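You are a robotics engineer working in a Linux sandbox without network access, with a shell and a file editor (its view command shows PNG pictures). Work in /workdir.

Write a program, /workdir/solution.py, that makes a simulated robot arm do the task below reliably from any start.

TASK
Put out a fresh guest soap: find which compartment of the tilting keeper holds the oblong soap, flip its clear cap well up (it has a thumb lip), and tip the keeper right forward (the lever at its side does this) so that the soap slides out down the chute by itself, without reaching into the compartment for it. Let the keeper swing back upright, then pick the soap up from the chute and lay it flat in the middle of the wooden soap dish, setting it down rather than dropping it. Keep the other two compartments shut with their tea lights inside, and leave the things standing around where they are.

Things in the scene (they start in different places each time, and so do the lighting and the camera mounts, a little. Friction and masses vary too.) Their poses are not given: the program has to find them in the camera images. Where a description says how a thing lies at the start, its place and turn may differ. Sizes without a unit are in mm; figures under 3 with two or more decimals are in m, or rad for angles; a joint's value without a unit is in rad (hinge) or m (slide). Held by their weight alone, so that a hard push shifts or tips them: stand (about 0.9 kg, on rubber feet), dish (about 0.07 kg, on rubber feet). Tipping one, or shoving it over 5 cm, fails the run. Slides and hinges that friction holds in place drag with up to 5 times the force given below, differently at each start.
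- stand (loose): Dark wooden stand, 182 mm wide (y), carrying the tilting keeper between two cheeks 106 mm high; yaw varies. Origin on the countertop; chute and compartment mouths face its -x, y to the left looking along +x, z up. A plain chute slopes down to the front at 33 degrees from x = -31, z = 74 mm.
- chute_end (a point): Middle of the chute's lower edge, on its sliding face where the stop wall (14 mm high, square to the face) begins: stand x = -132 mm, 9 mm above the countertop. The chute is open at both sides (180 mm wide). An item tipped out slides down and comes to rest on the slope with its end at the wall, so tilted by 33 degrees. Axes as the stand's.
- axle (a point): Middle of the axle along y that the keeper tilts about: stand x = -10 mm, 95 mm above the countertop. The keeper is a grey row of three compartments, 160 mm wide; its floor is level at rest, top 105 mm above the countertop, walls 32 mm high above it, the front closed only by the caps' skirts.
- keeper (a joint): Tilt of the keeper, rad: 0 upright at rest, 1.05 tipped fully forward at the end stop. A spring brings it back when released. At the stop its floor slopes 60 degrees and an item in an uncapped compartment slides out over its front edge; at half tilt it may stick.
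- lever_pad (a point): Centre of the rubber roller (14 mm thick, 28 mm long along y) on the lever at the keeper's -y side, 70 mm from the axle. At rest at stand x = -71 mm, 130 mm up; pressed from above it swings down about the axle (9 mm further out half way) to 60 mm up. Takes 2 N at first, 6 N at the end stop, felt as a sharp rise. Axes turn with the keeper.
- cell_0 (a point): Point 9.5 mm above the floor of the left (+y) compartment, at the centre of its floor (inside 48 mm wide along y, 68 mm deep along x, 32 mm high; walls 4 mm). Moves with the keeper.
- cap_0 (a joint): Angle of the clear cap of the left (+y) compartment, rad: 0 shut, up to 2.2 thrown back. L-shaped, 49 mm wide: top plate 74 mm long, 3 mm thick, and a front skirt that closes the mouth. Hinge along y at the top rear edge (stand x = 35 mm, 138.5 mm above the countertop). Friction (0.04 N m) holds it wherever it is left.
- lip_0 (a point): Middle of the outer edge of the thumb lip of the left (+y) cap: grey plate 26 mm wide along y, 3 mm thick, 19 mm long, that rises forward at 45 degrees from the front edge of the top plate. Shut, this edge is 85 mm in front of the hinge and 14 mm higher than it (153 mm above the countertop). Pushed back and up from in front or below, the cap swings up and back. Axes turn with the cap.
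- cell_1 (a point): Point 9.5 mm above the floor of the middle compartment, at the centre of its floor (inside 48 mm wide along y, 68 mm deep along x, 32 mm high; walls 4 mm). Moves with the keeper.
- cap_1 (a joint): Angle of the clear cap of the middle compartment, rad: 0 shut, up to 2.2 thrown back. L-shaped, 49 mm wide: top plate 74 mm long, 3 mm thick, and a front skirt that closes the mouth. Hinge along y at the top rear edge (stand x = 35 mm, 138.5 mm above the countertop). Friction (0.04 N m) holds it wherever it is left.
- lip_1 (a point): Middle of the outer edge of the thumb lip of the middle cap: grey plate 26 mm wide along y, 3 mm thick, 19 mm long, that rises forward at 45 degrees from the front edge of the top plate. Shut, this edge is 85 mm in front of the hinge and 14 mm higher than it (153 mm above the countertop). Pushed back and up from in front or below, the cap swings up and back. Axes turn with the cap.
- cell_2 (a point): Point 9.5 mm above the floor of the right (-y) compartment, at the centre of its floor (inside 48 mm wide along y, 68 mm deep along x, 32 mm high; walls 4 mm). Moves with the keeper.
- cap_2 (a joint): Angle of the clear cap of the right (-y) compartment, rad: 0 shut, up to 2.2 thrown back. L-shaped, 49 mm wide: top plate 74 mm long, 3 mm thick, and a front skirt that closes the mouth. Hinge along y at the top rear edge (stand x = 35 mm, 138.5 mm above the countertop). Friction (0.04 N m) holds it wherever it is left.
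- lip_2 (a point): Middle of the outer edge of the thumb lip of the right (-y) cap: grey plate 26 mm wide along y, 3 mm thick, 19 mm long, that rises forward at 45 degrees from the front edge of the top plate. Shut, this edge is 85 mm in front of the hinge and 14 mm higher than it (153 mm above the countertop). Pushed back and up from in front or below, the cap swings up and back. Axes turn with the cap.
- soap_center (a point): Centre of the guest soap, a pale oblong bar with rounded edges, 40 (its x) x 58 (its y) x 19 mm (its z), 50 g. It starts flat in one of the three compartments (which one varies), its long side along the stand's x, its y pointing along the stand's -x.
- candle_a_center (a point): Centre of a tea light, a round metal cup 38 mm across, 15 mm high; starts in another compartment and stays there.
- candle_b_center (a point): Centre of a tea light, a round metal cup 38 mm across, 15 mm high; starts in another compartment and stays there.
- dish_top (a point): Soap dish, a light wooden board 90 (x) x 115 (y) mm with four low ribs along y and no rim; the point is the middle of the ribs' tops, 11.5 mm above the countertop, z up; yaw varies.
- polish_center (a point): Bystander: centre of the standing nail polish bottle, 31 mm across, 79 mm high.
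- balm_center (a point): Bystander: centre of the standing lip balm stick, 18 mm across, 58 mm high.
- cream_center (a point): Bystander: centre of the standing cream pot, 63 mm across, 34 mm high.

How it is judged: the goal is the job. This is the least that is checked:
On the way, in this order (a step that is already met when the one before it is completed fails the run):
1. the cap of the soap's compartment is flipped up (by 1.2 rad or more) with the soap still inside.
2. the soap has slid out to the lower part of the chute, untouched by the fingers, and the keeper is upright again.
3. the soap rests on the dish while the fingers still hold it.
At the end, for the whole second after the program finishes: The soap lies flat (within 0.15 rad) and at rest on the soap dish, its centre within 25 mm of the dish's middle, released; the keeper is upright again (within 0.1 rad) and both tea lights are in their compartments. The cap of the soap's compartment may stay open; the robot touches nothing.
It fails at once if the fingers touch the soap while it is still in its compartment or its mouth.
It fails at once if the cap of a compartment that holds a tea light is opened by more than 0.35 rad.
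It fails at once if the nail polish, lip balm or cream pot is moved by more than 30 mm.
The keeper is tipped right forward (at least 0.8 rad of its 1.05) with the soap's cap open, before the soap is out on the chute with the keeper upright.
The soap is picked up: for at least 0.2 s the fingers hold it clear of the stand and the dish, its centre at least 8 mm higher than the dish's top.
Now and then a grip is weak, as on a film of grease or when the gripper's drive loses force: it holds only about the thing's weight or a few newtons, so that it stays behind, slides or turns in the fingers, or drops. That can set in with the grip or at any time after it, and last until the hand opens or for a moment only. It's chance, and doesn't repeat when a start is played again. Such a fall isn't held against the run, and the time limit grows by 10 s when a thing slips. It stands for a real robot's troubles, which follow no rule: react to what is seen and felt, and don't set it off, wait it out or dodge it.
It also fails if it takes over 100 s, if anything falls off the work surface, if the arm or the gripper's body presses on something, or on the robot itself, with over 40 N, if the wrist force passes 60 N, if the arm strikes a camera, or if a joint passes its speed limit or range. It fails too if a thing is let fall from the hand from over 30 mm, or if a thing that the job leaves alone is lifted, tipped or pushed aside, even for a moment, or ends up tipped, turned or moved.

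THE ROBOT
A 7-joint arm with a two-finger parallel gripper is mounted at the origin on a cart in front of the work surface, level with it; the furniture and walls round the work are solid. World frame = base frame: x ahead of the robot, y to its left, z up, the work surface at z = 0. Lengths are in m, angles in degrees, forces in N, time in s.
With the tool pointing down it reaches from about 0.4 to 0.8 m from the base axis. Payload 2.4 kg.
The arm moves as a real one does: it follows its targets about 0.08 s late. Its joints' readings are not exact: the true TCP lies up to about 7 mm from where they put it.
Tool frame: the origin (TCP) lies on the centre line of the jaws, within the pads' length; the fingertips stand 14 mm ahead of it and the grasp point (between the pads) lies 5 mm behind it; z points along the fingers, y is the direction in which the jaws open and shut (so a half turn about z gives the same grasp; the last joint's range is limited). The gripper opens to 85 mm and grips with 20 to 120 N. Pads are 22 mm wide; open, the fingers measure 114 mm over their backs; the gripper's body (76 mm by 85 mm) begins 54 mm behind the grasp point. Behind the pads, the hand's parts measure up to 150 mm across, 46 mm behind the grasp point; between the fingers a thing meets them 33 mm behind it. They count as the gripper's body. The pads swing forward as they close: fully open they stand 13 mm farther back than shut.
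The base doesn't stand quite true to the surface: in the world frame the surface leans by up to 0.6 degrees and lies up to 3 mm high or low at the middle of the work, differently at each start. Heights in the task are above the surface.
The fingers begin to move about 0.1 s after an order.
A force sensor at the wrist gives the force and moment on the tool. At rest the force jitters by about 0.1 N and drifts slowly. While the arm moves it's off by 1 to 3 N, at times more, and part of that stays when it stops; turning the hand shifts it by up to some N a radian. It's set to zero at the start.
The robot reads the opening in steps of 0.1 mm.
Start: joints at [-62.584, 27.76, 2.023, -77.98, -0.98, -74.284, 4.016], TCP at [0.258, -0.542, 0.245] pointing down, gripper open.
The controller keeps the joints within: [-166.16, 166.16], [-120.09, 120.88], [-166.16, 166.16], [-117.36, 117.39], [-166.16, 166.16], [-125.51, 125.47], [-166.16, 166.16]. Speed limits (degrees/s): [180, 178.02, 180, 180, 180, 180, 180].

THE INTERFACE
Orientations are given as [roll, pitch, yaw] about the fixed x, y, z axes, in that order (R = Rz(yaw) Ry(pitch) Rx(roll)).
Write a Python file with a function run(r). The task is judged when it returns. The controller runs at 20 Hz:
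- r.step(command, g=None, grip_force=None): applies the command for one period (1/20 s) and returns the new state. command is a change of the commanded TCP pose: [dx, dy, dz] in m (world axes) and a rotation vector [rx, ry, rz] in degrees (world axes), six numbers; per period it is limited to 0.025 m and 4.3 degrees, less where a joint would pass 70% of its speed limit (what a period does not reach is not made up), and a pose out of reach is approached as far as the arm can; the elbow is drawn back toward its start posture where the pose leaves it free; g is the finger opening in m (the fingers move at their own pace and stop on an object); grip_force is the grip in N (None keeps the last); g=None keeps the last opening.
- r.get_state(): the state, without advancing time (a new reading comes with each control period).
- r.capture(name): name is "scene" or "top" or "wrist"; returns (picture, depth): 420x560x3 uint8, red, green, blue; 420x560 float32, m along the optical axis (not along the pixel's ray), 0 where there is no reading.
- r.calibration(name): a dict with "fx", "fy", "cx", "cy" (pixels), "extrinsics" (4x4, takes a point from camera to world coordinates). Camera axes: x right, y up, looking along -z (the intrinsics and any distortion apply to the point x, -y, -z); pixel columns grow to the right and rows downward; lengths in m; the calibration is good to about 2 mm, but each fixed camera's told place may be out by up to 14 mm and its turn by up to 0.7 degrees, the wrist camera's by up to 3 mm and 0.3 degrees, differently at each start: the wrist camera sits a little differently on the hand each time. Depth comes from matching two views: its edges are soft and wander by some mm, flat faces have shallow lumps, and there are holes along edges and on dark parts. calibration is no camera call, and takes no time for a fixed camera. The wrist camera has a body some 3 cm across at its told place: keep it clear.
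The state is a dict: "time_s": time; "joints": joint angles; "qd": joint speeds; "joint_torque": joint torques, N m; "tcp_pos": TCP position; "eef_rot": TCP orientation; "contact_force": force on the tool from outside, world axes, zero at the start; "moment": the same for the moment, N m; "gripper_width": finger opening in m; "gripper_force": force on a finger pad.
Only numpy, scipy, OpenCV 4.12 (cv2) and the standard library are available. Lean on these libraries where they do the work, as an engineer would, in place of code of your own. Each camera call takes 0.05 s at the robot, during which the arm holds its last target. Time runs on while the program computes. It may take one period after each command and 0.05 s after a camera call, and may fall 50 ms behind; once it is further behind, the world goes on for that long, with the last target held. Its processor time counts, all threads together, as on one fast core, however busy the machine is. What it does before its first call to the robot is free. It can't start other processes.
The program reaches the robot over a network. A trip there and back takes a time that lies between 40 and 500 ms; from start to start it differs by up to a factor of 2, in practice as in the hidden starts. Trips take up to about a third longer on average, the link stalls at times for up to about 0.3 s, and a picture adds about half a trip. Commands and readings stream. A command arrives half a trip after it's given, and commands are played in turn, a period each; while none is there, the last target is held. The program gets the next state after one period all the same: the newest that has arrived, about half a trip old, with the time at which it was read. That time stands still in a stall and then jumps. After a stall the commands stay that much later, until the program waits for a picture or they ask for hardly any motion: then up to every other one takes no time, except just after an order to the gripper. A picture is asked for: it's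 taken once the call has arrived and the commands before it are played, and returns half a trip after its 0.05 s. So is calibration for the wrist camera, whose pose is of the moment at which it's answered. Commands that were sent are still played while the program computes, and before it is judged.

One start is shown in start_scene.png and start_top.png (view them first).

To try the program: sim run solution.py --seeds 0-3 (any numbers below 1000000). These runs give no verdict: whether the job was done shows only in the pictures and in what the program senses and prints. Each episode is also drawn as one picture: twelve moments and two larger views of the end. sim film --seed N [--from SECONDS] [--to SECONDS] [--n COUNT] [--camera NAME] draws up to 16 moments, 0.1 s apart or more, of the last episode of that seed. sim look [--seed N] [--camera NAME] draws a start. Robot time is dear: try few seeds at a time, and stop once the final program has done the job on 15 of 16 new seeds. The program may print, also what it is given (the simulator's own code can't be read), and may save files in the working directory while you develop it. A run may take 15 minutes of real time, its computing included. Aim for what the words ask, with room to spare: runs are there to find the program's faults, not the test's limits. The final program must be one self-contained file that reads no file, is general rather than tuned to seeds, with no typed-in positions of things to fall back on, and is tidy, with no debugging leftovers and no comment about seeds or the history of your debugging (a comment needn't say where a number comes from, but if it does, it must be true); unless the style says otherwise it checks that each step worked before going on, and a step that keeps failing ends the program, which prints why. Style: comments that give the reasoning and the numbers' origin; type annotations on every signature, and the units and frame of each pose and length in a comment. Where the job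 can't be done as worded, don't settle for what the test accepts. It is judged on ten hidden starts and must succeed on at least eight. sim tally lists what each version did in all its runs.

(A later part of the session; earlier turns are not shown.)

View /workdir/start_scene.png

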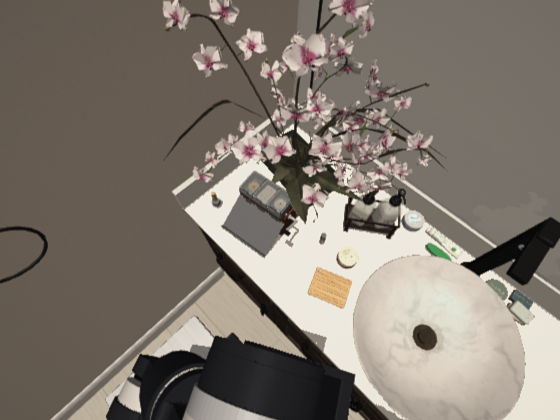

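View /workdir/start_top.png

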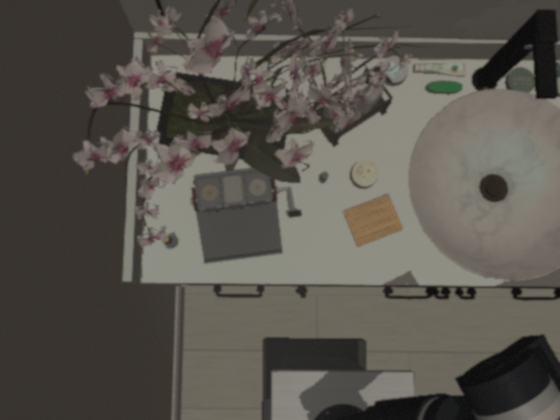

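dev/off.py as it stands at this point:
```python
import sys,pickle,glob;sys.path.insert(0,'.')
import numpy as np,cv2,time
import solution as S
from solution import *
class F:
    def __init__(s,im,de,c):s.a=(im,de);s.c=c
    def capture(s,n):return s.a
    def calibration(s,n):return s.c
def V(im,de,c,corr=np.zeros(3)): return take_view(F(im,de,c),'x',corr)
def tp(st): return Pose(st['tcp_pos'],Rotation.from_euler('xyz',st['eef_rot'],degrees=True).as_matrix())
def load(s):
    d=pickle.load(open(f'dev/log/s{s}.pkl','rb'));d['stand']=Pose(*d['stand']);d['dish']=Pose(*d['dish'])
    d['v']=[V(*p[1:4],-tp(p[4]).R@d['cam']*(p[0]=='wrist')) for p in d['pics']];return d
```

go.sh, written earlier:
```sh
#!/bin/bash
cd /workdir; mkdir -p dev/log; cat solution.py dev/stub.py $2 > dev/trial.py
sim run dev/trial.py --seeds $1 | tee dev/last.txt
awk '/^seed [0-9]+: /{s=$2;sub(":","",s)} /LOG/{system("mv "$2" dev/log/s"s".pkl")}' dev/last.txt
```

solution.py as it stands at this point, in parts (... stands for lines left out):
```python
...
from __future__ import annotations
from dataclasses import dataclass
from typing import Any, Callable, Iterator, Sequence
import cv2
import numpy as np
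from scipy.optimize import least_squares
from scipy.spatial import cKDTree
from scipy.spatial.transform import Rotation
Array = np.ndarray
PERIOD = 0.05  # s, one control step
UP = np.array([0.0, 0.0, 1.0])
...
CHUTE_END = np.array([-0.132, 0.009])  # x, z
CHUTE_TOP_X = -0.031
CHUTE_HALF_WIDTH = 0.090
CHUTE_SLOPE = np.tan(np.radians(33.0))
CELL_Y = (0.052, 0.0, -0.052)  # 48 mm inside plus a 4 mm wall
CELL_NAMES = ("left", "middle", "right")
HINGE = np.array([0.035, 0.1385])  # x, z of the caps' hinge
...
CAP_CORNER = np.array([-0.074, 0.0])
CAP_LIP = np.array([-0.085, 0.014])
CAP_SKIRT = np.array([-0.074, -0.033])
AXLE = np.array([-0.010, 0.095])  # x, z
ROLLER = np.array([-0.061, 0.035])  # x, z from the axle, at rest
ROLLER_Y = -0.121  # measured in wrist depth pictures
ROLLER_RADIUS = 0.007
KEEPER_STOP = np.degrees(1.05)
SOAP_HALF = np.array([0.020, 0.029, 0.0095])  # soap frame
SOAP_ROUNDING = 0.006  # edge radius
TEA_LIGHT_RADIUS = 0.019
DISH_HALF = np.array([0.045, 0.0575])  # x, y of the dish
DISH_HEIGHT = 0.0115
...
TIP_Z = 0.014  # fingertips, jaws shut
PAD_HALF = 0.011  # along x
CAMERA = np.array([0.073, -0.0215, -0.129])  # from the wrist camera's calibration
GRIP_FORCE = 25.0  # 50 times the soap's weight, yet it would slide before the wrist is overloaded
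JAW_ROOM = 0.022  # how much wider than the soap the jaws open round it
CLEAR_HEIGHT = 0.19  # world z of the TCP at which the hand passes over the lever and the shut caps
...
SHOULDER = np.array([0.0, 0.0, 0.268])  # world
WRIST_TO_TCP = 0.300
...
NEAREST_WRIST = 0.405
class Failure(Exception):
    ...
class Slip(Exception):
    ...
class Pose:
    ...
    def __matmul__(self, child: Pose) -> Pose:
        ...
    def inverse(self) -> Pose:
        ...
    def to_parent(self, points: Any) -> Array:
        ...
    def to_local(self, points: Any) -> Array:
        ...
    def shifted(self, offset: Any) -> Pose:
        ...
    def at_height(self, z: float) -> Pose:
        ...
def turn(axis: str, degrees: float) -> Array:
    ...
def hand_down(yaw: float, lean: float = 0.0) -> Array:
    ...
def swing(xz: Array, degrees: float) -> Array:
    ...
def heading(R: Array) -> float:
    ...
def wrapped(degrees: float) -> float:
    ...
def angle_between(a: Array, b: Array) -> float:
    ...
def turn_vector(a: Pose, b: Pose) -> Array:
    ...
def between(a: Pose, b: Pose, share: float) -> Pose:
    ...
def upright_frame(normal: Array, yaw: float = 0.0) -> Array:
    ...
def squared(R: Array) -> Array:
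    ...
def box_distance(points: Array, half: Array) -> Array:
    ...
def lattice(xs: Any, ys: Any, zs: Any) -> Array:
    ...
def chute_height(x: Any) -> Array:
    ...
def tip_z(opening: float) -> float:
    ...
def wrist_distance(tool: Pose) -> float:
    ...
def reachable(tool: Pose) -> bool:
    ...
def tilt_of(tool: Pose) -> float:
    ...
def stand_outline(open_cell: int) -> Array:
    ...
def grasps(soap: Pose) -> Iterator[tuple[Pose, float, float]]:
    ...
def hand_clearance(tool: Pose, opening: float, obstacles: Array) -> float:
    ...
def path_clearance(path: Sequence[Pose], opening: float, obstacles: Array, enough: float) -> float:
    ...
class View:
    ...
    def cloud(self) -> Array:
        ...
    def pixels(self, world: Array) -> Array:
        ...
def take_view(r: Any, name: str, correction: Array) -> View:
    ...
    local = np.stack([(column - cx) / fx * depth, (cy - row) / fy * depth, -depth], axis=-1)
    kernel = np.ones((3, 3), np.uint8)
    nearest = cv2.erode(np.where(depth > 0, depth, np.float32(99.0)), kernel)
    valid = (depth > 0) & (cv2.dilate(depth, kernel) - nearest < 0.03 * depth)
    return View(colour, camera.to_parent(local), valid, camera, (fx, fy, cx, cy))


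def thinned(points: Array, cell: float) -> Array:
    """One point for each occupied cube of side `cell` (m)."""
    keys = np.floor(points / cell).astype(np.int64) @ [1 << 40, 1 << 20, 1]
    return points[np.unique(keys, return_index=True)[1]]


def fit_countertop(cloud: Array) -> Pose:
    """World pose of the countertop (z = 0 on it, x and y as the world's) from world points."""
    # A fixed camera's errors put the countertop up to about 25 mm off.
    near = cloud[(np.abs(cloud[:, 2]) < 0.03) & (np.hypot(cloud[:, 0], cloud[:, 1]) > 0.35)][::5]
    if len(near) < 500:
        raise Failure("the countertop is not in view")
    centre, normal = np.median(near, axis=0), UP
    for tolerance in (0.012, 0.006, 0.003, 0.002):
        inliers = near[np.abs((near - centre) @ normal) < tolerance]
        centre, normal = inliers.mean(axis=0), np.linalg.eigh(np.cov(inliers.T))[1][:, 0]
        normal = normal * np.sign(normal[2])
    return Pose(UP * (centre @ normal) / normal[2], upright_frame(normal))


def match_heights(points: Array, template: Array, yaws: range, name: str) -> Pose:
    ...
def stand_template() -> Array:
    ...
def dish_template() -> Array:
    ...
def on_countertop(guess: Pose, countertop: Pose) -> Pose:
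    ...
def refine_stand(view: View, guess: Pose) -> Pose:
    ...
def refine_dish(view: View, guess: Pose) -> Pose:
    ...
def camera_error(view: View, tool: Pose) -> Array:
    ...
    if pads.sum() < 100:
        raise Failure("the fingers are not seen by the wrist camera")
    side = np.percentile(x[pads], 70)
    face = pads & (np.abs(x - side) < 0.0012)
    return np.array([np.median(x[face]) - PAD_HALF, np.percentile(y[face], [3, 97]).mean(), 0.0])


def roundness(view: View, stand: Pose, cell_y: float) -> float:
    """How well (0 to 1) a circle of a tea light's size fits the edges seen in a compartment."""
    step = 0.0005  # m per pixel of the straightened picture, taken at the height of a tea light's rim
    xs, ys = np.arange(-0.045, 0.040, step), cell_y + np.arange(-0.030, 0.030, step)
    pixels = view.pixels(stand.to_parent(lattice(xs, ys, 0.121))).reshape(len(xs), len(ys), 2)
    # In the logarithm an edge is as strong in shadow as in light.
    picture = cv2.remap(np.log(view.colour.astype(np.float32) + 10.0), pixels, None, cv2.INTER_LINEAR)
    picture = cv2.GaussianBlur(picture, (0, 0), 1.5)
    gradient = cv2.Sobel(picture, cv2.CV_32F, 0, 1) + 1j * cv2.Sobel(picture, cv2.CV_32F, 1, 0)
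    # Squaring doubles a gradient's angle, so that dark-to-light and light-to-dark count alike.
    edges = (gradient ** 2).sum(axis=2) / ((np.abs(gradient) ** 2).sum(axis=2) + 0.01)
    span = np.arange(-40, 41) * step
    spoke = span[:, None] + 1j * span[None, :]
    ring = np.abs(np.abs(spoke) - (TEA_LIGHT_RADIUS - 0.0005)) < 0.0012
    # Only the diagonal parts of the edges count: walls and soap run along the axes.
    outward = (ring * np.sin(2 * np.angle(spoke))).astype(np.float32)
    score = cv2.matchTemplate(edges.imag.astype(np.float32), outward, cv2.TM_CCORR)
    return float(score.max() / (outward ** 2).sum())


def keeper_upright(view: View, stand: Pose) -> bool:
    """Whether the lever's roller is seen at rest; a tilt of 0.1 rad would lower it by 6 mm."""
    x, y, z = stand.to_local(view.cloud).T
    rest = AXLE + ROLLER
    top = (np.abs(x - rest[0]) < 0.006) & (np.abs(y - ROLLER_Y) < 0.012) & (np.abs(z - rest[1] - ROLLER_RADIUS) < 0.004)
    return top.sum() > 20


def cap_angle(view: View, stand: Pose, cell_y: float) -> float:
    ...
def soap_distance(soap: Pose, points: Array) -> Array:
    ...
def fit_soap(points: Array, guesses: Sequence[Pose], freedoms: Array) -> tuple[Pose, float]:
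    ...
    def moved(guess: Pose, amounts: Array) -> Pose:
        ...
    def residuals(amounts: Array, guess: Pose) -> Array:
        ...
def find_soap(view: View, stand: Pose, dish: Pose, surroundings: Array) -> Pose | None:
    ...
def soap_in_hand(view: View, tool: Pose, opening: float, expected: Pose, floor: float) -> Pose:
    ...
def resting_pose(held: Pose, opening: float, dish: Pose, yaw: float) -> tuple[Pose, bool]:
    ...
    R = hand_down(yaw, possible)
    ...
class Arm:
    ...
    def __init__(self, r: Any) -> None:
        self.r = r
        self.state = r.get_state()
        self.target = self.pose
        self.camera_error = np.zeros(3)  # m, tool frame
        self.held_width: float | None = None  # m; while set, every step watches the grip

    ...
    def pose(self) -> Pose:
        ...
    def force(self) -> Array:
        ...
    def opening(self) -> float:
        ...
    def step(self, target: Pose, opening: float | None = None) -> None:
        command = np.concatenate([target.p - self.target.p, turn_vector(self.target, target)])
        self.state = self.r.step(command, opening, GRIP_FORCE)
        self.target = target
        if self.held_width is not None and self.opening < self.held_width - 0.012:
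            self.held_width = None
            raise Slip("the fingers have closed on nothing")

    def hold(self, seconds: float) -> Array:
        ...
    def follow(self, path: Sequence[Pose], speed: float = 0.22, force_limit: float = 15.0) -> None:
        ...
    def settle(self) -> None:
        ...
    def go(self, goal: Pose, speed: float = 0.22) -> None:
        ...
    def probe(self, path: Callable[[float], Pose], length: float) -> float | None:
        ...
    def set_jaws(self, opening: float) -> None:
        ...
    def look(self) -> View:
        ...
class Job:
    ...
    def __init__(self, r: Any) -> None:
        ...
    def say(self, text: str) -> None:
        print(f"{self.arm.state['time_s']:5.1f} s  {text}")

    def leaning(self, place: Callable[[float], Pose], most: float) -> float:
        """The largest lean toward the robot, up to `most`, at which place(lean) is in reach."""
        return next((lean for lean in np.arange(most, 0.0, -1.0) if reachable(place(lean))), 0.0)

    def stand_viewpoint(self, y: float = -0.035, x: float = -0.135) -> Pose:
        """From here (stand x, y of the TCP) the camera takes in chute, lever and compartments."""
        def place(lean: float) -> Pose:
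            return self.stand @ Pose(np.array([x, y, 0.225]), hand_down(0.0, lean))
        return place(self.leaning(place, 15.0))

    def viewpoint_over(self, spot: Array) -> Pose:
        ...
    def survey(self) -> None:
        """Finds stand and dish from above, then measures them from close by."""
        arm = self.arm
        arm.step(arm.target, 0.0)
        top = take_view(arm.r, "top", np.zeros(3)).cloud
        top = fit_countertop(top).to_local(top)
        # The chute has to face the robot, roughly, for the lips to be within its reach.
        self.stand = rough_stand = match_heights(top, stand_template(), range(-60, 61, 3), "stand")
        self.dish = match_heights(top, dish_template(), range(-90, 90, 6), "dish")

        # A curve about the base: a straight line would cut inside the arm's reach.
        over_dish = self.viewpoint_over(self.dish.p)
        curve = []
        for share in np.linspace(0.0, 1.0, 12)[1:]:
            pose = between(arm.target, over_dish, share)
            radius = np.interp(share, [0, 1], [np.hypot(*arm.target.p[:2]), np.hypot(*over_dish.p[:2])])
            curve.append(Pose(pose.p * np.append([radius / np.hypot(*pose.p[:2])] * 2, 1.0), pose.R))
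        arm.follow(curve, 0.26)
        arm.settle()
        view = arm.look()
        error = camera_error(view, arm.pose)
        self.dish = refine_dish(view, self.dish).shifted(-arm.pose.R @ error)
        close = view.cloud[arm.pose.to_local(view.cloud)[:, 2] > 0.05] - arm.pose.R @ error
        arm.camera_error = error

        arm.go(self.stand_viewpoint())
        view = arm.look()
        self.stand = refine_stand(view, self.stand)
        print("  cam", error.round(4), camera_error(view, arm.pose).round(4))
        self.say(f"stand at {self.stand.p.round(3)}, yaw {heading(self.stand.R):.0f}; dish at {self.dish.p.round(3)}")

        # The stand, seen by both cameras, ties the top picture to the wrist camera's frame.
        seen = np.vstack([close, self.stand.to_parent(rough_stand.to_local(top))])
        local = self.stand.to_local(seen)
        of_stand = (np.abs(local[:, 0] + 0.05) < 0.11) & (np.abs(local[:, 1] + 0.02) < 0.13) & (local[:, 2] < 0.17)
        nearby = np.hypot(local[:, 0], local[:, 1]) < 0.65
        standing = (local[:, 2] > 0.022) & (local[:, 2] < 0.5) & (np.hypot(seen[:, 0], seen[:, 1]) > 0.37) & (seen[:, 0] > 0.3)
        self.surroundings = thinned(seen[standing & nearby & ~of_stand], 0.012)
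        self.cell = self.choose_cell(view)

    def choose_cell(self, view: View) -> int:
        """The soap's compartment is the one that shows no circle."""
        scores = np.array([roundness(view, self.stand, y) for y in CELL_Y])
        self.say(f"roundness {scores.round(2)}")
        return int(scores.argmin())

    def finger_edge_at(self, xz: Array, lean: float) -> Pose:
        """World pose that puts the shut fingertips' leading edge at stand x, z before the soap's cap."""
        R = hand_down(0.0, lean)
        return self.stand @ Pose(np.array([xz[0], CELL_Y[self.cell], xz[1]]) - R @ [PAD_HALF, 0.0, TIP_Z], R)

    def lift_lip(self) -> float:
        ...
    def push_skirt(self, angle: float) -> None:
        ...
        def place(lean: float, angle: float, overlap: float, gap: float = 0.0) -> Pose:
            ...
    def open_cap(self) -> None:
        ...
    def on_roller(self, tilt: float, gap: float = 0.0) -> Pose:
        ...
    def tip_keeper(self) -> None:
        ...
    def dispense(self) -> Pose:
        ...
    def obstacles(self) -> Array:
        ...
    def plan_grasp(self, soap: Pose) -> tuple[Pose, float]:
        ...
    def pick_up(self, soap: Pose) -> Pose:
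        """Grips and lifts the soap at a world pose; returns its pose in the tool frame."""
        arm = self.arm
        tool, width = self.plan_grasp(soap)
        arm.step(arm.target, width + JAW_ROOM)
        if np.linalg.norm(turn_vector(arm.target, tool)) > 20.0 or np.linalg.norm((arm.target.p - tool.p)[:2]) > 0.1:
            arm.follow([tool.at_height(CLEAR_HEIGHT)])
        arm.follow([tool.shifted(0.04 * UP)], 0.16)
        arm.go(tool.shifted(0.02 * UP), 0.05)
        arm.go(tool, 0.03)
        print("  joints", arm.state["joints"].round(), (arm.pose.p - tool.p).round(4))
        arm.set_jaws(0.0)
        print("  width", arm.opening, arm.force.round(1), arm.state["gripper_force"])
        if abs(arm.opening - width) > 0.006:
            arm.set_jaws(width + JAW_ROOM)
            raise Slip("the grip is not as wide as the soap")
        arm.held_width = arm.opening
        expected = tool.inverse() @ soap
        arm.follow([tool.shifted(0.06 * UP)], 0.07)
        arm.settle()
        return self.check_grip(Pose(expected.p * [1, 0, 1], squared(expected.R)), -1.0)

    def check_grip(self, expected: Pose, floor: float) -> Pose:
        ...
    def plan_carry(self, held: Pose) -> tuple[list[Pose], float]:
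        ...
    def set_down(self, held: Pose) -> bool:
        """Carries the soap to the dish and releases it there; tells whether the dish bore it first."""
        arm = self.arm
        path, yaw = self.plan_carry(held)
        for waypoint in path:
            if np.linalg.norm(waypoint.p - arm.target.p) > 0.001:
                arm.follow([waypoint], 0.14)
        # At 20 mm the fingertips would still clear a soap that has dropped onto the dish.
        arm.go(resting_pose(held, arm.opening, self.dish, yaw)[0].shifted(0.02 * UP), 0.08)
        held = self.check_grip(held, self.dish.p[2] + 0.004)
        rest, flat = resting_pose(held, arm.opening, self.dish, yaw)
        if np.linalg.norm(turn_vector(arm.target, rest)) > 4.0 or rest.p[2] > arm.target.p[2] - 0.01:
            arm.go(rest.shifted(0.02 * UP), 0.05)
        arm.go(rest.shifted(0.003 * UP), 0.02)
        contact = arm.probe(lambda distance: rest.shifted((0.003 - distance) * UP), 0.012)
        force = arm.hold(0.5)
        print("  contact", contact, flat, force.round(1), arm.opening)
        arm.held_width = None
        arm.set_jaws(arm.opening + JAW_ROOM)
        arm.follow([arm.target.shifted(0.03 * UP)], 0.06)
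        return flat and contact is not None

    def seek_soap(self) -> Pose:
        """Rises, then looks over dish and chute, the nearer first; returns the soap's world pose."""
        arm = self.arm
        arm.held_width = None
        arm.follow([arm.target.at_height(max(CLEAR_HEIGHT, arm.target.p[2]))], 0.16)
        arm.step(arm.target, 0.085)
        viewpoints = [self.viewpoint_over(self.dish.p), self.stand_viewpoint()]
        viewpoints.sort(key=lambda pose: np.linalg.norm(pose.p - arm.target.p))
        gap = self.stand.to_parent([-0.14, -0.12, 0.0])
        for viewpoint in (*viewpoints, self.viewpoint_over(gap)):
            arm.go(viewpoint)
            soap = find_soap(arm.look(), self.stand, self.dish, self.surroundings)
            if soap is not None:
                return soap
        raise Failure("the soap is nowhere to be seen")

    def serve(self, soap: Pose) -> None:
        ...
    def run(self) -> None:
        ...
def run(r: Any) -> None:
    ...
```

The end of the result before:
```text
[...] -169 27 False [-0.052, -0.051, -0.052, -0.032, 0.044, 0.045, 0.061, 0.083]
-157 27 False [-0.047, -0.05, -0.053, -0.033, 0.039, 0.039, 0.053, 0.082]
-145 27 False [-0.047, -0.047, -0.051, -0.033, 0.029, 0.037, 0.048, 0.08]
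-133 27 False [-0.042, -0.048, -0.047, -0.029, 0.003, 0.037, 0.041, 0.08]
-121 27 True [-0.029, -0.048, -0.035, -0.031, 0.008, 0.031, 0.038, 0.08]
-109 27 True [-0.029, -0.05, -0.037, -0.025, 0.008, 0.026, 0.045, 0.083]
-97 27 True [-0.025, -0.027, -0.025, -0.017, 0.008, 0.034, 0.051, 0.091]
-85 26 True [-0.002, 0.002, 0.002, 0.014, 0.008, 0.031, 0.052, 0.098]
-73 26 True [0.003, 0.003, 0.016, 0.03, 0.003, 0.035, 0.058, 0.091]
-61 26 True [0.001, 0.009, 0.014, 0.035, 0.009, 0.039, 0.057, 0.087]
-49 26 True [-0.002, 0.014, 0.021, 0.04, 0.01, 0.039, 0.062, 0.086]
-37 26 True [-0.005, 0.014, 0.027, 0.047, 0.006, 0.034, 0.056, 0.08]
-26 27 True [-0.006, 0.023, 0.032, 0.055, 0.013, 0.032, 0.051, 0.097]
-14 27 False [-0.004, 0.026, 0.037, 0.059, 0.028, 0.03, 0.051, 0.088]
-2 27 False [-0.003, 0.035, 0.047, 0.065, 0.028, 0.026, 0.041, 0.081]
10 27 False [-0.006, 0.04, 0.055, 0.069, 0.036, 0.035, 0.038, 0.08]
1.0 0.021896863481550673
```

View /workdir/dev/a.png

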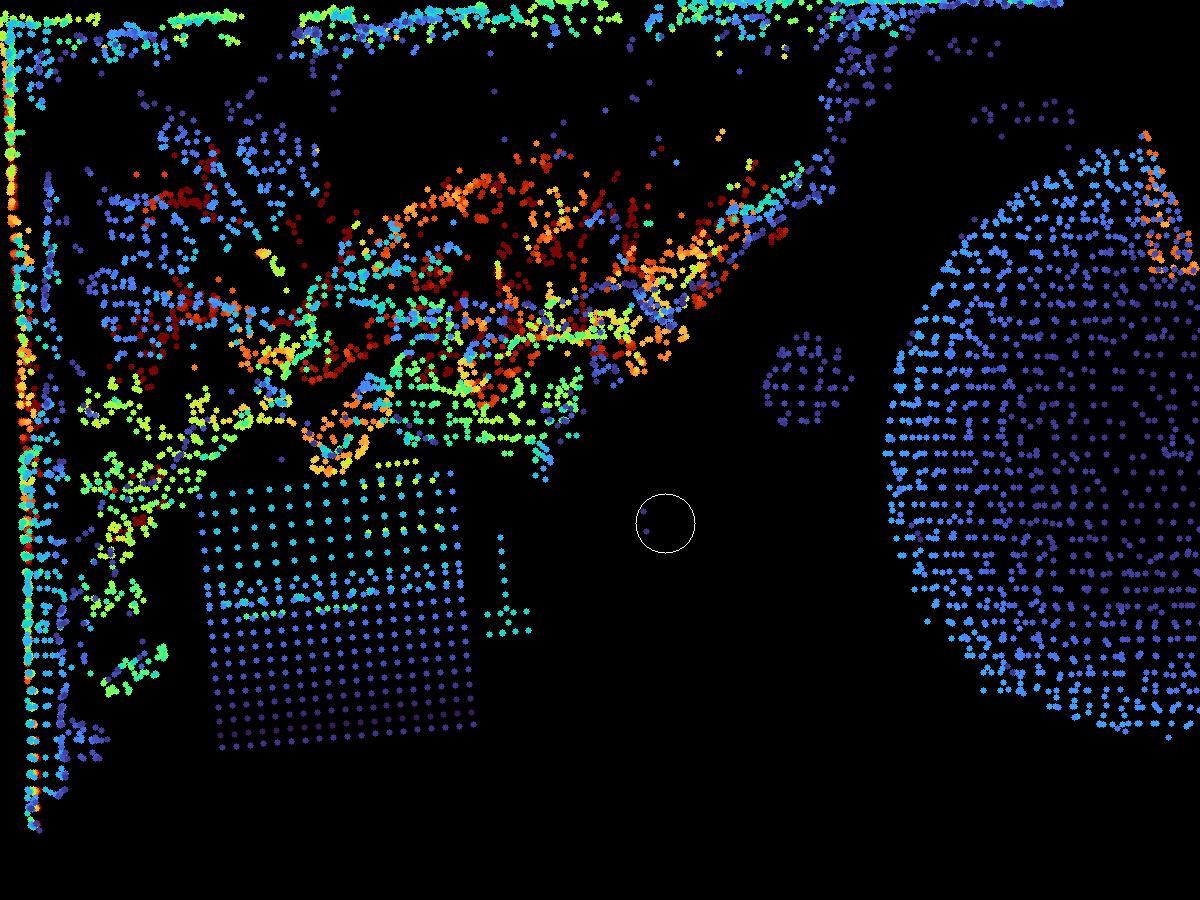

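```bash
cd /workdir; python3 - <<'E'
s=open('solution.py').read()
def rep(a,b):
    global s
    assert s.count(a)==1,a
    s=s.replace(a,b)
def span(a,b,new):
    global s
    i=s.index(a);j=s.index(b,i);s=s[:i]+new+s[j:]
span("def thinned(","def fit_countertop",'''def thinned(points: Array, least: int) -> Array:
    """One point for each 12 mm cube with at least `least` of them; lone ones are depth noise."""
    keys = np.floor(points / 0.012).astype(np.int64) @ [1 << 40, 1 << 20, 1]
    _, first, count = np.unique(keys, return_index=True, return_counts=True)
    return points[first[count >= least]]


''')
span("        seen = np.vstack([close","        self.cell = self.choose",'''        top = self.stand.to_parent(rough_stand.to_local(top))
        seen = np.vstack([thinned(close, 25), thinned(top, 4)])  # about a sixth of a filled cube
        x, y, z = self.stand.to_local(seen).T
        on_dish = self.dish.to_local(seen)
        of_stand = (np.abs(x + 0.05) < 0.11) & (np.abs(y + 0.02) < 0.13) & (z < 0.17)
        of_dish = (np.abs(on_dish) < np.append(DISH_HALF + 0.005, 0.03)).all(axis=1)
        of_robot = seen[:, 0] < 0.3
        nearby = (z > 0.022) & (z < 0.5) & (np.hypot(x, y) < 0.65)
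        self.surroundings = seen[nearby & ~of_stand & ~of_dish & ~of_robot]
''')
span("def roundness(","def keeper_upright",'''def soap_evidence(view: View, stand: Pose, cell_y: float) -> float:
    """How much better the soap's outline fits the edges in a compartment than a tea light's.

    Depth stops at the clear caps, so this takes the colour picture. Positive means soap,
    negative a tea light; what a leaf hides counts for neither.
    """
    step = 0.0005  # m per pixel of the picture straightened at the height of the things' upper edges
    xs, ys = np.arange(-0.042, 0.040, step), cell_y + np.arange(-0.027, 0.027, step)
    pixels = view.pixels(stand.to_parent(lattice(xs, ys, 0.120))).reshape(len(xs), len(ys), 2)
    height = np.where(view.valid, stand.to_local(view.points)[..., 2], 0.0).astype(np.float32)
    covered = cv2.remap(height, pixels, None, cv2.INTER_NEAREST, borderValue=1.0) > 0.148  # above the caps
    clear = cv2.dilate(covered.astype(np.uint8), np.ones((11, 11), np.uint8)) == 0
    # In the logarithm an edge is as strong in shadow as in light.
    picture = cv2.remap(np.log(view.colour.astype(np.float32) + 10.0), pixels, None, cv2.INTER_LINEAR)
    picture = cv2.GaussianBlur(picture, (0, 0), 1.5).mean(axis=2)
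    # Directions are complex numbers, stand x + iy; faint edges are scaled down.
    edges = cv2.Sobel(picture, cv2.CV_32F, 0, 1) + 1j * cv2.Sobel(picture, cv2.CV_32F, 1, 0)
    edges = clear * edges / np.hypot(np.abs(edges), 0.05)

    def best_fit(field: Array, pattern: Array) -> float:
        score = sum(cv2.matchTemplate(part(field).astype(np.float32), part(pattern).astype(np.float32), cv2.TM_CCORR)
                    for part in (np.real, np.imag))
        return float(score.max() / (np.abs(pattern) ** 2).sum())

    def offsets(half_x: int, half_y: int) -> Array:
        return step * (np.arange(-half_x, half_x + 1)[:, None] + 1j * np.arange(-half_y, half_y + 1))

    # A tea light's rim shades both ways, which doubling the angles evens out. Only the diagonal
    # share of its edges counts, since walls and soap run along the axes.
    spoke = offsets(40, 40)
    ring = np.abs(np.abs(spoke) - (TEA_LIGHT_RADIUS - 0.0005)) < 0.0012
    circle = best_fit(edges ** 2, 1j * ring * np.sin(2 * np.angle(spoke)))
    # The soap is brighter than the floor all round.
    spoke = offsets(62, 44)
    core = SOAP_HALF - SOAP_ROUNDING
    outward = spoke - np.clip(spoke.real, -core[1], core[1]) - 1j * np.clip(spoke.imag, -core[0], core[0])
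    rim = np.abs(np.abs(outward) - (SOAP_ROUNDING - 0.0005)) < 0.0012
    bar = best_fit(edges, -1.0 * rim * np.exp(1j * np.angle(outward)))
    print("  bar, circle, clear", round(bar, 2), round(circle, 2), round(clear.mean(), 2))
    return bar - circle


''')
span("    def choose_cell","    def finger_edge_at",'''    def choose_cell(self, view: View) -> int:
        """Index of the soap's compartment."""
        scores = np.array([soap_evidence(view, self.stand, y) for y in CELL_Y])
        self.say(f"evidence for soap, left to right: {scores.round(2)}")
        return int(scores.argmax())

''')
open('solution.py','w').write(s)
E
cat > dev/t5.py <<'E'
from off import *
o=[]
for s in map(int,sys.argv[1:]):
    d=load(s);v=d['v'][2];st=refine_stand(v,d['stand']);print(s,np.round([soap_evidence(v,st,y) for y in CELL_Y],2),d['cell'])
    xs,ys=np.arange(.05,-.05,-.0005),np.arange(.085,-.085,-.0005)
    im=cv2.remap(v.colour,v.pixels(st.to_parent(lattice(xs,ys,.12))).reshape(len(xs),len(ys),2),None,1)[...,::-1].copy();cv2.putText(im,str(s),(5,20),0,.6,(0,0,255));o.append(im)
while len(o)%5:o.append(o[0]*0)
cv2.imwrite('dev/a.png',np.vstack([np.hstack(o[i:i+5]) for i in range(0,len(o),5)]))
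E
python3 dev/t5.py 0 1 2
```

```text
  bar, circle, clear 0.68 0.8 0.86
  bar, circle, clear 0.9 0.18 0.9
  bar, circle, clear 0.34 0.4 0.53
0 [-0.13  0.72 -0.07] 1
  bar, circle, clear 0.71 0.69 0.89
  bar, circle, clear 0.58 0.55 0.91
  bar, circle, clear 0.96 0.29 0.89
1 [0.02 0.03 0.67] 2
  bar, circle, clear 0.72 0.75 0.91
  bar, circle, clear 0.54 0.67 0.93
  bar, circle, clear 0.98 0.17 0.94
2 [-0.03 -0.13  0.8 ] 2
```

```bash
cd /workdir; python3 - <<'E'
s=open('solution.py').read()
def rep(a,b):
    global s
    assert s.count(a)==1,a
    s=s.replace(a,b)
def span(a,b,new):
    global s
    i=s.index(a);j=s.index(b,i);s=s[:i]+new+s[j:]
rep('''    print("  bar, circle, clear", round(bar, 2), round(circle, 2), round(clear.mean(), 2))
    return bar - circle''','''    # Walls and a tea light together partly pass for the soap's outline, so the circle weighs more.
    return bar - 1.5 * circle''')
span("    def choose_cell","    def finger_edge_at",'''    def choose_cell(self, view: View) -> int:
        """Index of the soap's compartment; takes more pictures from other angles when in doubt."""
        scores = []
        for y in (0.03, -0.09, None):
            scores.append([soap_evidence(view, self.stand, cell_y) for cell_y in CELL_Y])
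            mean = np.mean(scores, axis=0)
            self.say(f"evidence for soap, left to right: {mean.round(2)}")
            second, first = np.sort(mean)[-2:]
            # A clear view gives a lead of 0.7 or more. With all the views in, a smaller one will do.
            if first - second > (0.15 if y is None else 0.4):
                return int(mean.argmax())
            if y is not None:
                self.arm.go(self.stand_viewpoint(y))
                view = self.arm.look()
        raise Failure("it cannot be told which compartment holds the soap")

''')
rep('''    def stand_viewpoint(self, y: float = -0.035, x: float = -0.135) -> Pose:
        """From here (stand x, y of the TCP) the camera takes in chute, lever and compartments."""''','''    def stand_viewpoint(self, y: float = -0.035) -> Pose:
        """World tool pose, at stand `y`, from which the camera sees chute, lever and compartments."""''')
rep("np.array([x, y, 0.225])","np.array([-0.135, y, 0.225])")
rep("        self.held_width: float | None = None  # m; while set, every step watches the grip","        self.holding = False  # while set, every step watches the grip")
rep('''        if self.held_width is not None and self.opening < self.held_width - 0.012:
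            self.held_width = None
''','''        if self.holding and self.opening < 0.015:  # less than the soap's thinnest side
            self.holding = False
''')
rep("arm.held_width = arm.opening","arm.holding = True")
rep("        arm.held_width = None\n        arm.set_jaws","        arm.holding = False\n        arm.set_jaws")
rep("        arm.held_width = None\n","        arm.holding = False\n")
rep("        arm.step(arm.target, 0.085)\n","")
rep("    return top.sum() > 20","    print('  roller', top.sum())\n    return top.sum() > 20")
rep('''        print("  cam", error.round(4), camera_error(view, arm.pose).round(4))\n''','')
open('solution.py','w').write(s)
E
dev/go.sh 2-9 | grep -v LOG
```

```text
seed 2: ran (57.03 s, 0.5 s of it while the program computed)
  peaks (forces smoothed over 0.04 s; joint_speed as a share of its limit): {'wrist_N': 14.5, 'joint_speed': 0.59}
  printed:
      7.9 s  stand at [ 0.514  0.265 -0.003], yaw 5; dish at [0.526 0.025 0.008]
      7.9 s  evidence for soap, left to right: [-0.43 -0.43  0.74]
      lip lean 22.0
     17.5 s  the right cap stands at 96 degrees
     27.5 s  the lever takes 6.9 N; its end stop was felt 0.0029764334108447906
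      stand moved [ 0.0003 -0.0002  0.    ] [-0. -0. -0.] [6.0, 4.0, -4.0]
      blob 2004 0.037 0.059 1.0
      roller 509
     34.0 s  the soap is out, at stand [-0.111 -0.055  0.033]
      grasp tilt 9 yaw 2 room 0.0101 wrist 0.414 0.04
      joints [  48.   29.  -19. -117.   15.  -28.   17.] [-0.     -0.0005  0.0004]
      width 0.039416 [-1.7  0.2  1.5] 25.079938173294067
      in hand 6653 1.0 [0.0003 0.     0.0004] [0.  0.4 0. ]
      carry [np.float64(0.19), np.float64(0.19)] yaw -74 tilt 25 room 0.0266
      in hand 6720 1.0 [0.     0.     0.0001] [0.  0.2 0. ]
      contact 0.0010685704503589786 True [-1.  -0.6  4.3] 0.039416
      blob 2220 0.037 0.054 0.99
     55.4 s  the soap lies 2 mm from the dish's middle, 0 degrees from flat [0.0012 0.0013 0.0098]
     55.4 s  done
seed 3: ran (49.83 s, 0.32 s of it while the program computed)
  peaks (forces smoothed over 0.04 s; joint_speed as a share of its limit): {'wrist_N': 11.55, 'joint_speed': 0.66}
  printed:
      6.3 s  stand at [ 0.526  0.214 -0.004], yaw 15; dish at [ 0.488 -0.035  0.008]
      6.3 s  evidence for soap, left to right: [-0.28 -0.72  0.66]
      lip lean 22.0
     15.2 s  the right cap stands at 96 degrees
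     24.6 s  the lever takes 6.3 N; its end stop was felt 0.0037917093385055733
      stand moved [ 0.     -0.0006  0.0001] [ 0.  0. -0.] [6.0, 4.0, -4.0]
      blob 1988 0.037 0.059 1.0
      roller 481
     30.3 s  the soap is out, at stand [-0.112 -0.054  0.033]
      grasp tilt 7 yaw 13 room 0.0093 wrist 0.422 0.04
      joints [  33.   28.  -15. -116.   16.  -31.   -7.] [-0.0002 -0.0002  0.0009]
      width 0.039312 [-3.1  0.6  4.4] 26.0077303647995
      in hand 6559 1.0 [0.0013 0.     0.0007] [-0.  -0.2  0. ]
      carry [np.float64(0.19), np.float64(0.19)] yaw -40 tilt 27 room 0.0166
      in hand 6620 1.0 [-0.      0.      0.0001] [ 0.  0. -0.]
      contact 0.0017938851822022306 True [-0.1  0.2 -0.4] 0.039312
      blob 2204 0.036 0.055 1.0
     48.3 s  the soap lies 1 mm from the dish's middle, 0 degrees from flat [ 0.0009 -0.0001  0.0099]
     48.3 s  done
seed 4: ran (52.67 s, 0.27 s of it while the program computed)
  peaks (forces smoothed over 0.04 s; joint_speed as a share of its limit): {'wrist_N': 12.52, 'joint_speed': 0.56}
  printed:
      7.6 s  stand at [ 0.523  0.248 -0.001], yaw 6; dish at [0.478 0.023 0.012]
      7.6 s  evidence for soap, left to right: [ 0.78 -0.6  -0.62]
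      lip lean 22.0
     17.0 s  the left cap stands at 96 degrees
     24.9 s  the lever takes 7.1 N; its end stop was felt 0.002112446876141302
      stand moved [0.0004 0.0009 0.0004] [ 0.1 -0.   0. ] [-4.0, 4.0, 4.0]
      blob 505 0.02 0.055 0.78
      blob 2027 0.037 0.059 1.0
      roller 549
     30.8 s  the soap is out, at stand [-0.112  0.048  0.033]
      grasp tilt 17 yaw 2 room 0.012 wrist 0.423 0.04
      joints [  63.   32.  -21. -117.    1.  -20.   44.] [-0.0001 -0.0002 -0.0003]
      width 0.039416 [ 0.  -0.5  0.2] 25.51461160182953
      in hand 7160 1.0 [0.0003 0.     0.0049] [-0.   0.4 -0. ]
      carry [np.float64(0.19), np.float64(0.19)] yaw -49 tilt 16 room 0.0245
      in hand 7175 1.0 [ 0.0001  0.     -0.    ] [ 0.  -0.3  0. ]
      contact 0.0021431986762805695 True [-0.1 -0.3  0.9] 0.039104
      blob 2251 0.036 0.054 0.99
     51.1 s  the soap lies 1 mm from the dish's middle, 0 degrees from flat [0.0005 0.0003 0.0097]
     51.1 s  done
seed 5: ran (51.38 s, 0.42 s of it while the program computed)
  peaks (forces smoothed over 0.04 s; joint_speed as a share of its limit): {'wrist_N': 12.76, 'joint_speed': 0.53}
  printed:
      6.4 s  stand at [ 0.546  0.228 -0.003], yaw 18; dish at [ 0.417 -0.072  0.007]
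      6.4 s  evidence for soap, left to right: [ 0.74 -0.75 -0.56]
      lip lean 22.0
     15.9 s  the left cap stands at 96 degrees
     24.0 s  the lever takes 6.9 N; its end stop was felt 0.0022005864994154908
      stand moved [ 0.0003 -0.0001  0.0002] [ 0. -0. -0.] [-4.0, 4.0, 6.0]
      blob 2040 0.037 0.059 1.0
      roller 484
     30.0 s  the soap is out, at stand [-0.112  0.055  0.033]
      grasp tilt 12 yaw 20 room 0.0102 wrist 0.432 0.04
      joints [  47.   28.  -12. -117.    3.  -24.   14.] [-0.0001 -0.0005  0.0003]
      width 0.039416 [-2.6 -1.1  3. ] 25.88633894920349
      in hand 7091 1.0 [0.0002 0.     0.0011] [-0.  -0.1  0. ]
      carry [np.float64(0.1), np.float64(0.1)] yaw 36 tilt 21 room 0.0203
      in hand 7183 1.0 [-0.  0.  0.] [ 0.   0.1 -0. ]
      contact 0.0035845752030302623 True [-0.9  1.6 10.9] 0.039416
      blob 2228 0.036 0.055 1.0
     49.7 s  the soap lies 0 mm from the dish's middle, 0 degrees from flat [0.0004 0.0001 0.0097]
     49.7 s  done
seed 6: ran (61.73 s, 0.33 s of it while the program computed)
  peaks (forces smoothed over 0.04 s; joint_speed as a share of its limit): {'wrist_N': 13.79, 'joint_speed': 0.62}
  printed:
      resync [-0.001   0.0013  0.0015] [-0.1  0.1 -0.2] [  42.    2.   -8. -117.   -7.  -47.   26.]
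      8.6 s  stand at [0.518 0.258 0.003], yaw 10; dish at [ 0.49  -0.044  0.015]
      8.6 s  evidence for soap, left to right: [-0.35  0.76 -0.69]
      lip lean 22.0
      resync [ 0.0015 -0.0015 -0.0006] [0.1 0.  0.2] [  50.   17.  -14. -117.  -11.  -28.   36.]
     18.7 s  the middle cap stands at 96 degrees
     29.9 s  the lever takes 4.8 N; its end stop was felt 0.006333983273145377
      stand moved [-0.      0.0001  0.    ] [ 0.  0. -0.] [6.0, -4.0, 4.0]
      blob 1986 0.036 0.059 1.0
      blob 454 0.015 0.058 1.0
      roller 495
     36.4 s  the soap is out, at stand [-0.111 -0.004  0.034]
      grasp tilt 8 yaw 5 room 0.0101 wrist 0.432 0.04
      joints [  42.   26.   -9. -117.    6.  -29.   23.] [-0.0007 -0.0002  0.0002]
      width 0.039208 [-3.1 -1.1  1.6] 24.94888722896576
      in hand 6749 1.0 [0.0017 0.     0.0012] [-0.   0.6 -0. ]
      carry [np.float64(0.19), np.float64(0.19)] yaw 104 tilt 24 room 0.0256
      in hand 6758 1.0 [ 0.0002  0.     -0.    ] [-0.   0.1 -0. ]
      contact 0.004295288915870954 True [-3.6  1.3  9.5] 0.039208
      blob 2326 0.037 0.054 1.0
     60.1 s  the soap lies 1 mm from the dish's middle, 1 degrees from flat [-0.0005  0.0011  0.0095]
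     60.1 s  done
seed 7: ran (49.66 s, 0.37 s of it while the program computed)
  peaks (forces smoothed over 0.04 s; joint_speed as a share of its limit): {'wrist_N': 11.23, 'joint_speed': 0.61}
  printed:
      6.8 s  stand at [ 0.534  0.287 -0.001], yaw 6; dish at [ 0.448 -0.017  0.01 ]
      6.8 s  evidence for soap, left to right: [-0.58 -0.82  0.75]
      lip lean 22.0
     15.8 s  the right cap stands at 96 degrees
     23.9 s  the lever takes 6.5 N; its end stop was felt 0.003544128065262527
      stand moved [0.0004 0.0003 0.0001] [-0. -0. -0.] [6.0, 4.0, -4.0]
      blob 1960 0.036 0.059 1.0
      roller 554
     29.6 s  the soap is out, at stand [-0.112 -0.05   0.033]
      grasp tilt 12 yaw 9 room 0.0139 wrist 0.432 0.04
      joints [  46.   28.  -13. -117.    0.  -25.   26.] [-0.0001 -0.0005  0.0011]
      width 0.039312 [-3.   0.1  4.6] 25.48737734556198
      in hand 7115 1.0 [0.0014 0.     0.0007] [0.  0.2 0. ]
      carry [np.float64(0.19), np.float64(0.19)] yaw -30 tilt 22 room 0.0352
      in hand 7167 1.0 [-0.0001  0.      0.0002] [-0.  -0.1 -0. ]
      contact 0.0022481974171383355 True [-0.5 -0.3  0.9] 0.039416
      blob 2233 0.037 0.054 0.99
     48.1 s  the soap lies 1 mm from the dish's middle, 0 degrees from flat [-0.0012 -0.0007  0.0099]
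     48.1 s  done
seed 8: ran (55.26 s, 0.2 s of it while the program computed)
  peaks (forces smoothed over 0.04 s; joint_speed as a share of its limit): {'wrist_N': 12.26, 'joint_speed': 0.59}
  printed:
      7.8 s  stand at [ 0.518  0.277 -0.001], yaw 21; dish at [0.468 0.009 0.012]
      7.8 s  evidence for soap, left to right: [-0.41  0.78 -0.66]
      lip lean 22.0
     17.2 s  the middle cap stands at 96 degrees
     28.0 s  the lever takes 5.0 N; its end stop was felt 0.006199205144279703
      stand moved [-0.     -0.0004 -0.    ] [ 0.   0.  -0.1] [4.0, -4.0, 4.0]
      blob 1949 0.036 0.059 1.0
      roller 499
     34.2 s  the soap is out, at stand [-0.112 -0.003  0.033]
      grasp tilt 12 yaw 17 room 0.0102 wrist 0.419 0.04
      joints [  46.   28.  -15. -117.   15.  -25.    4.] [-0.0001 -0.0005  0.0009]
      width 0.039312 [-0.   0.5  2. ] 24.920101761817932
      in hand 6880 1.0 [0.0002 0.     0.002 ] [-0.  0. -0.]
      carry [np.float64(0.135), np.float64(0.135)] yaw -37 tilt 22 room 0.0172
      in hand 6908 1.0 [ 0.  0. -0.] [ 0.  -0.1  0. ]
      contact 0.002820479827535761 True [ 0.5 -0.4  1.4] 0.039312
      blob 2165 0.036 0.053 1.0
     53.6 s  the soap lies 2 mm from the dish's middle, 0 degrees from flat [0.0014 0.0007 0.0097]
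     53.6 s  done
seed 9: ran (62.48 s, 0.39 s of it while the program computed)
  peaks (forces smoothed over 0.04 s; joint_speed as a share of its limit): {'wrist_N': 11.14, 'joint_speed': 0.63}
  printed:
      7.0 s  stand at [ 0.514  0.224 -0.001], yaw 11; dish at [0.501 0.006 0.012]
      7.0 s  evidence for soap, left to right: [ 0.76 -0.64 -0.55]
      lip lean 22.0
     16.1 s  the left cap stands at 96 degrees
     27.1 s  the lever takes 4.6 N; its end stop was felt 0.006673259253857756
      stand moved [-0.0001 -0.0002  0.0001] [ 0.  -0.   0.1] [-4.0, 6.0, 4.0]
      blob 1977 0.037 0.058 1.0
      roller 526
     33.0 s  the soap is out, at stand [-0.111  0.054  0.033]
      grasp tilt 12 yaw 15 room 0.0095 wrist 0.42 0.04
      joints [  59.   30.  -20. -117.    7.  -26.   21.] [-0.0003 -0.0005  0.0011]
      width 0.039312 [-0.9  0.8  1.8] 25.359009504318237
     37.7 s  the soap slipped: the fingers have closed on nothing
      blob 1998 0.037 0.058 1.0
     40.0 s  the soap lies 270 mm from the dish's middle, 34 degrees from flat [ 0.0021 -0.2704  0.0214]
      grasp tilt 12 yaw 16 room 0.0095 wrist 0.42 0.04
      joints [  61.   31.  -23. -116.    9.  -26.   19.] [-0.0003 -0.0005  0.0012]
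      width 0.039312 [-4.1 -0.8  5.9] 25.1874902844429
      in hand 6870 1.0 [-0.0008  0.      0.0028] [ 0.  -0.5  0. ]
      carry [np.float64(0.19), np.float64(0.19)] yaw -49 tilt 21 room 0.024
      in hand 6914 1.0 [0.     0.     0.0001] [-0.   0.2 -0. ]
      contact 0.0031795117740061347 True [-0.2 -0.  -0.8] 0.039312
      resync [-0.0005 -0.0005  0.002 ] [ 0.  -0.2 -0. ] [  -1.   11.    5. -107.   -1.  -58.    4.]
      blob 2257 0.036 0.054 1.0
     60.9 s  the soap lies 1 mm from the dish's middle, 0 degrees from flat [0.0009 0.0006 0.0098]
     60.9 s  done
seed 2 drawn, picture: /workdir/pics/film_40_2.png
seed 3 drawn, picture: /workdir/pics/film_40_3.png
seed 4 drawn, picture: /workdir/pics/film_40_4.png
seed 5 drawn, picture: /workdir/pics/film_40_5.png
seed 6 drawn, picture: /workdir/pics/film_40_6.png
seed 7 drawn, picture: /workdir/pics/film_40_7.png
seed 8 drawn, picture: /workdir/pics/film_40_8.png
seed 9 drawn, picture: /workdir/pics/film_40_9.png
8 run
```

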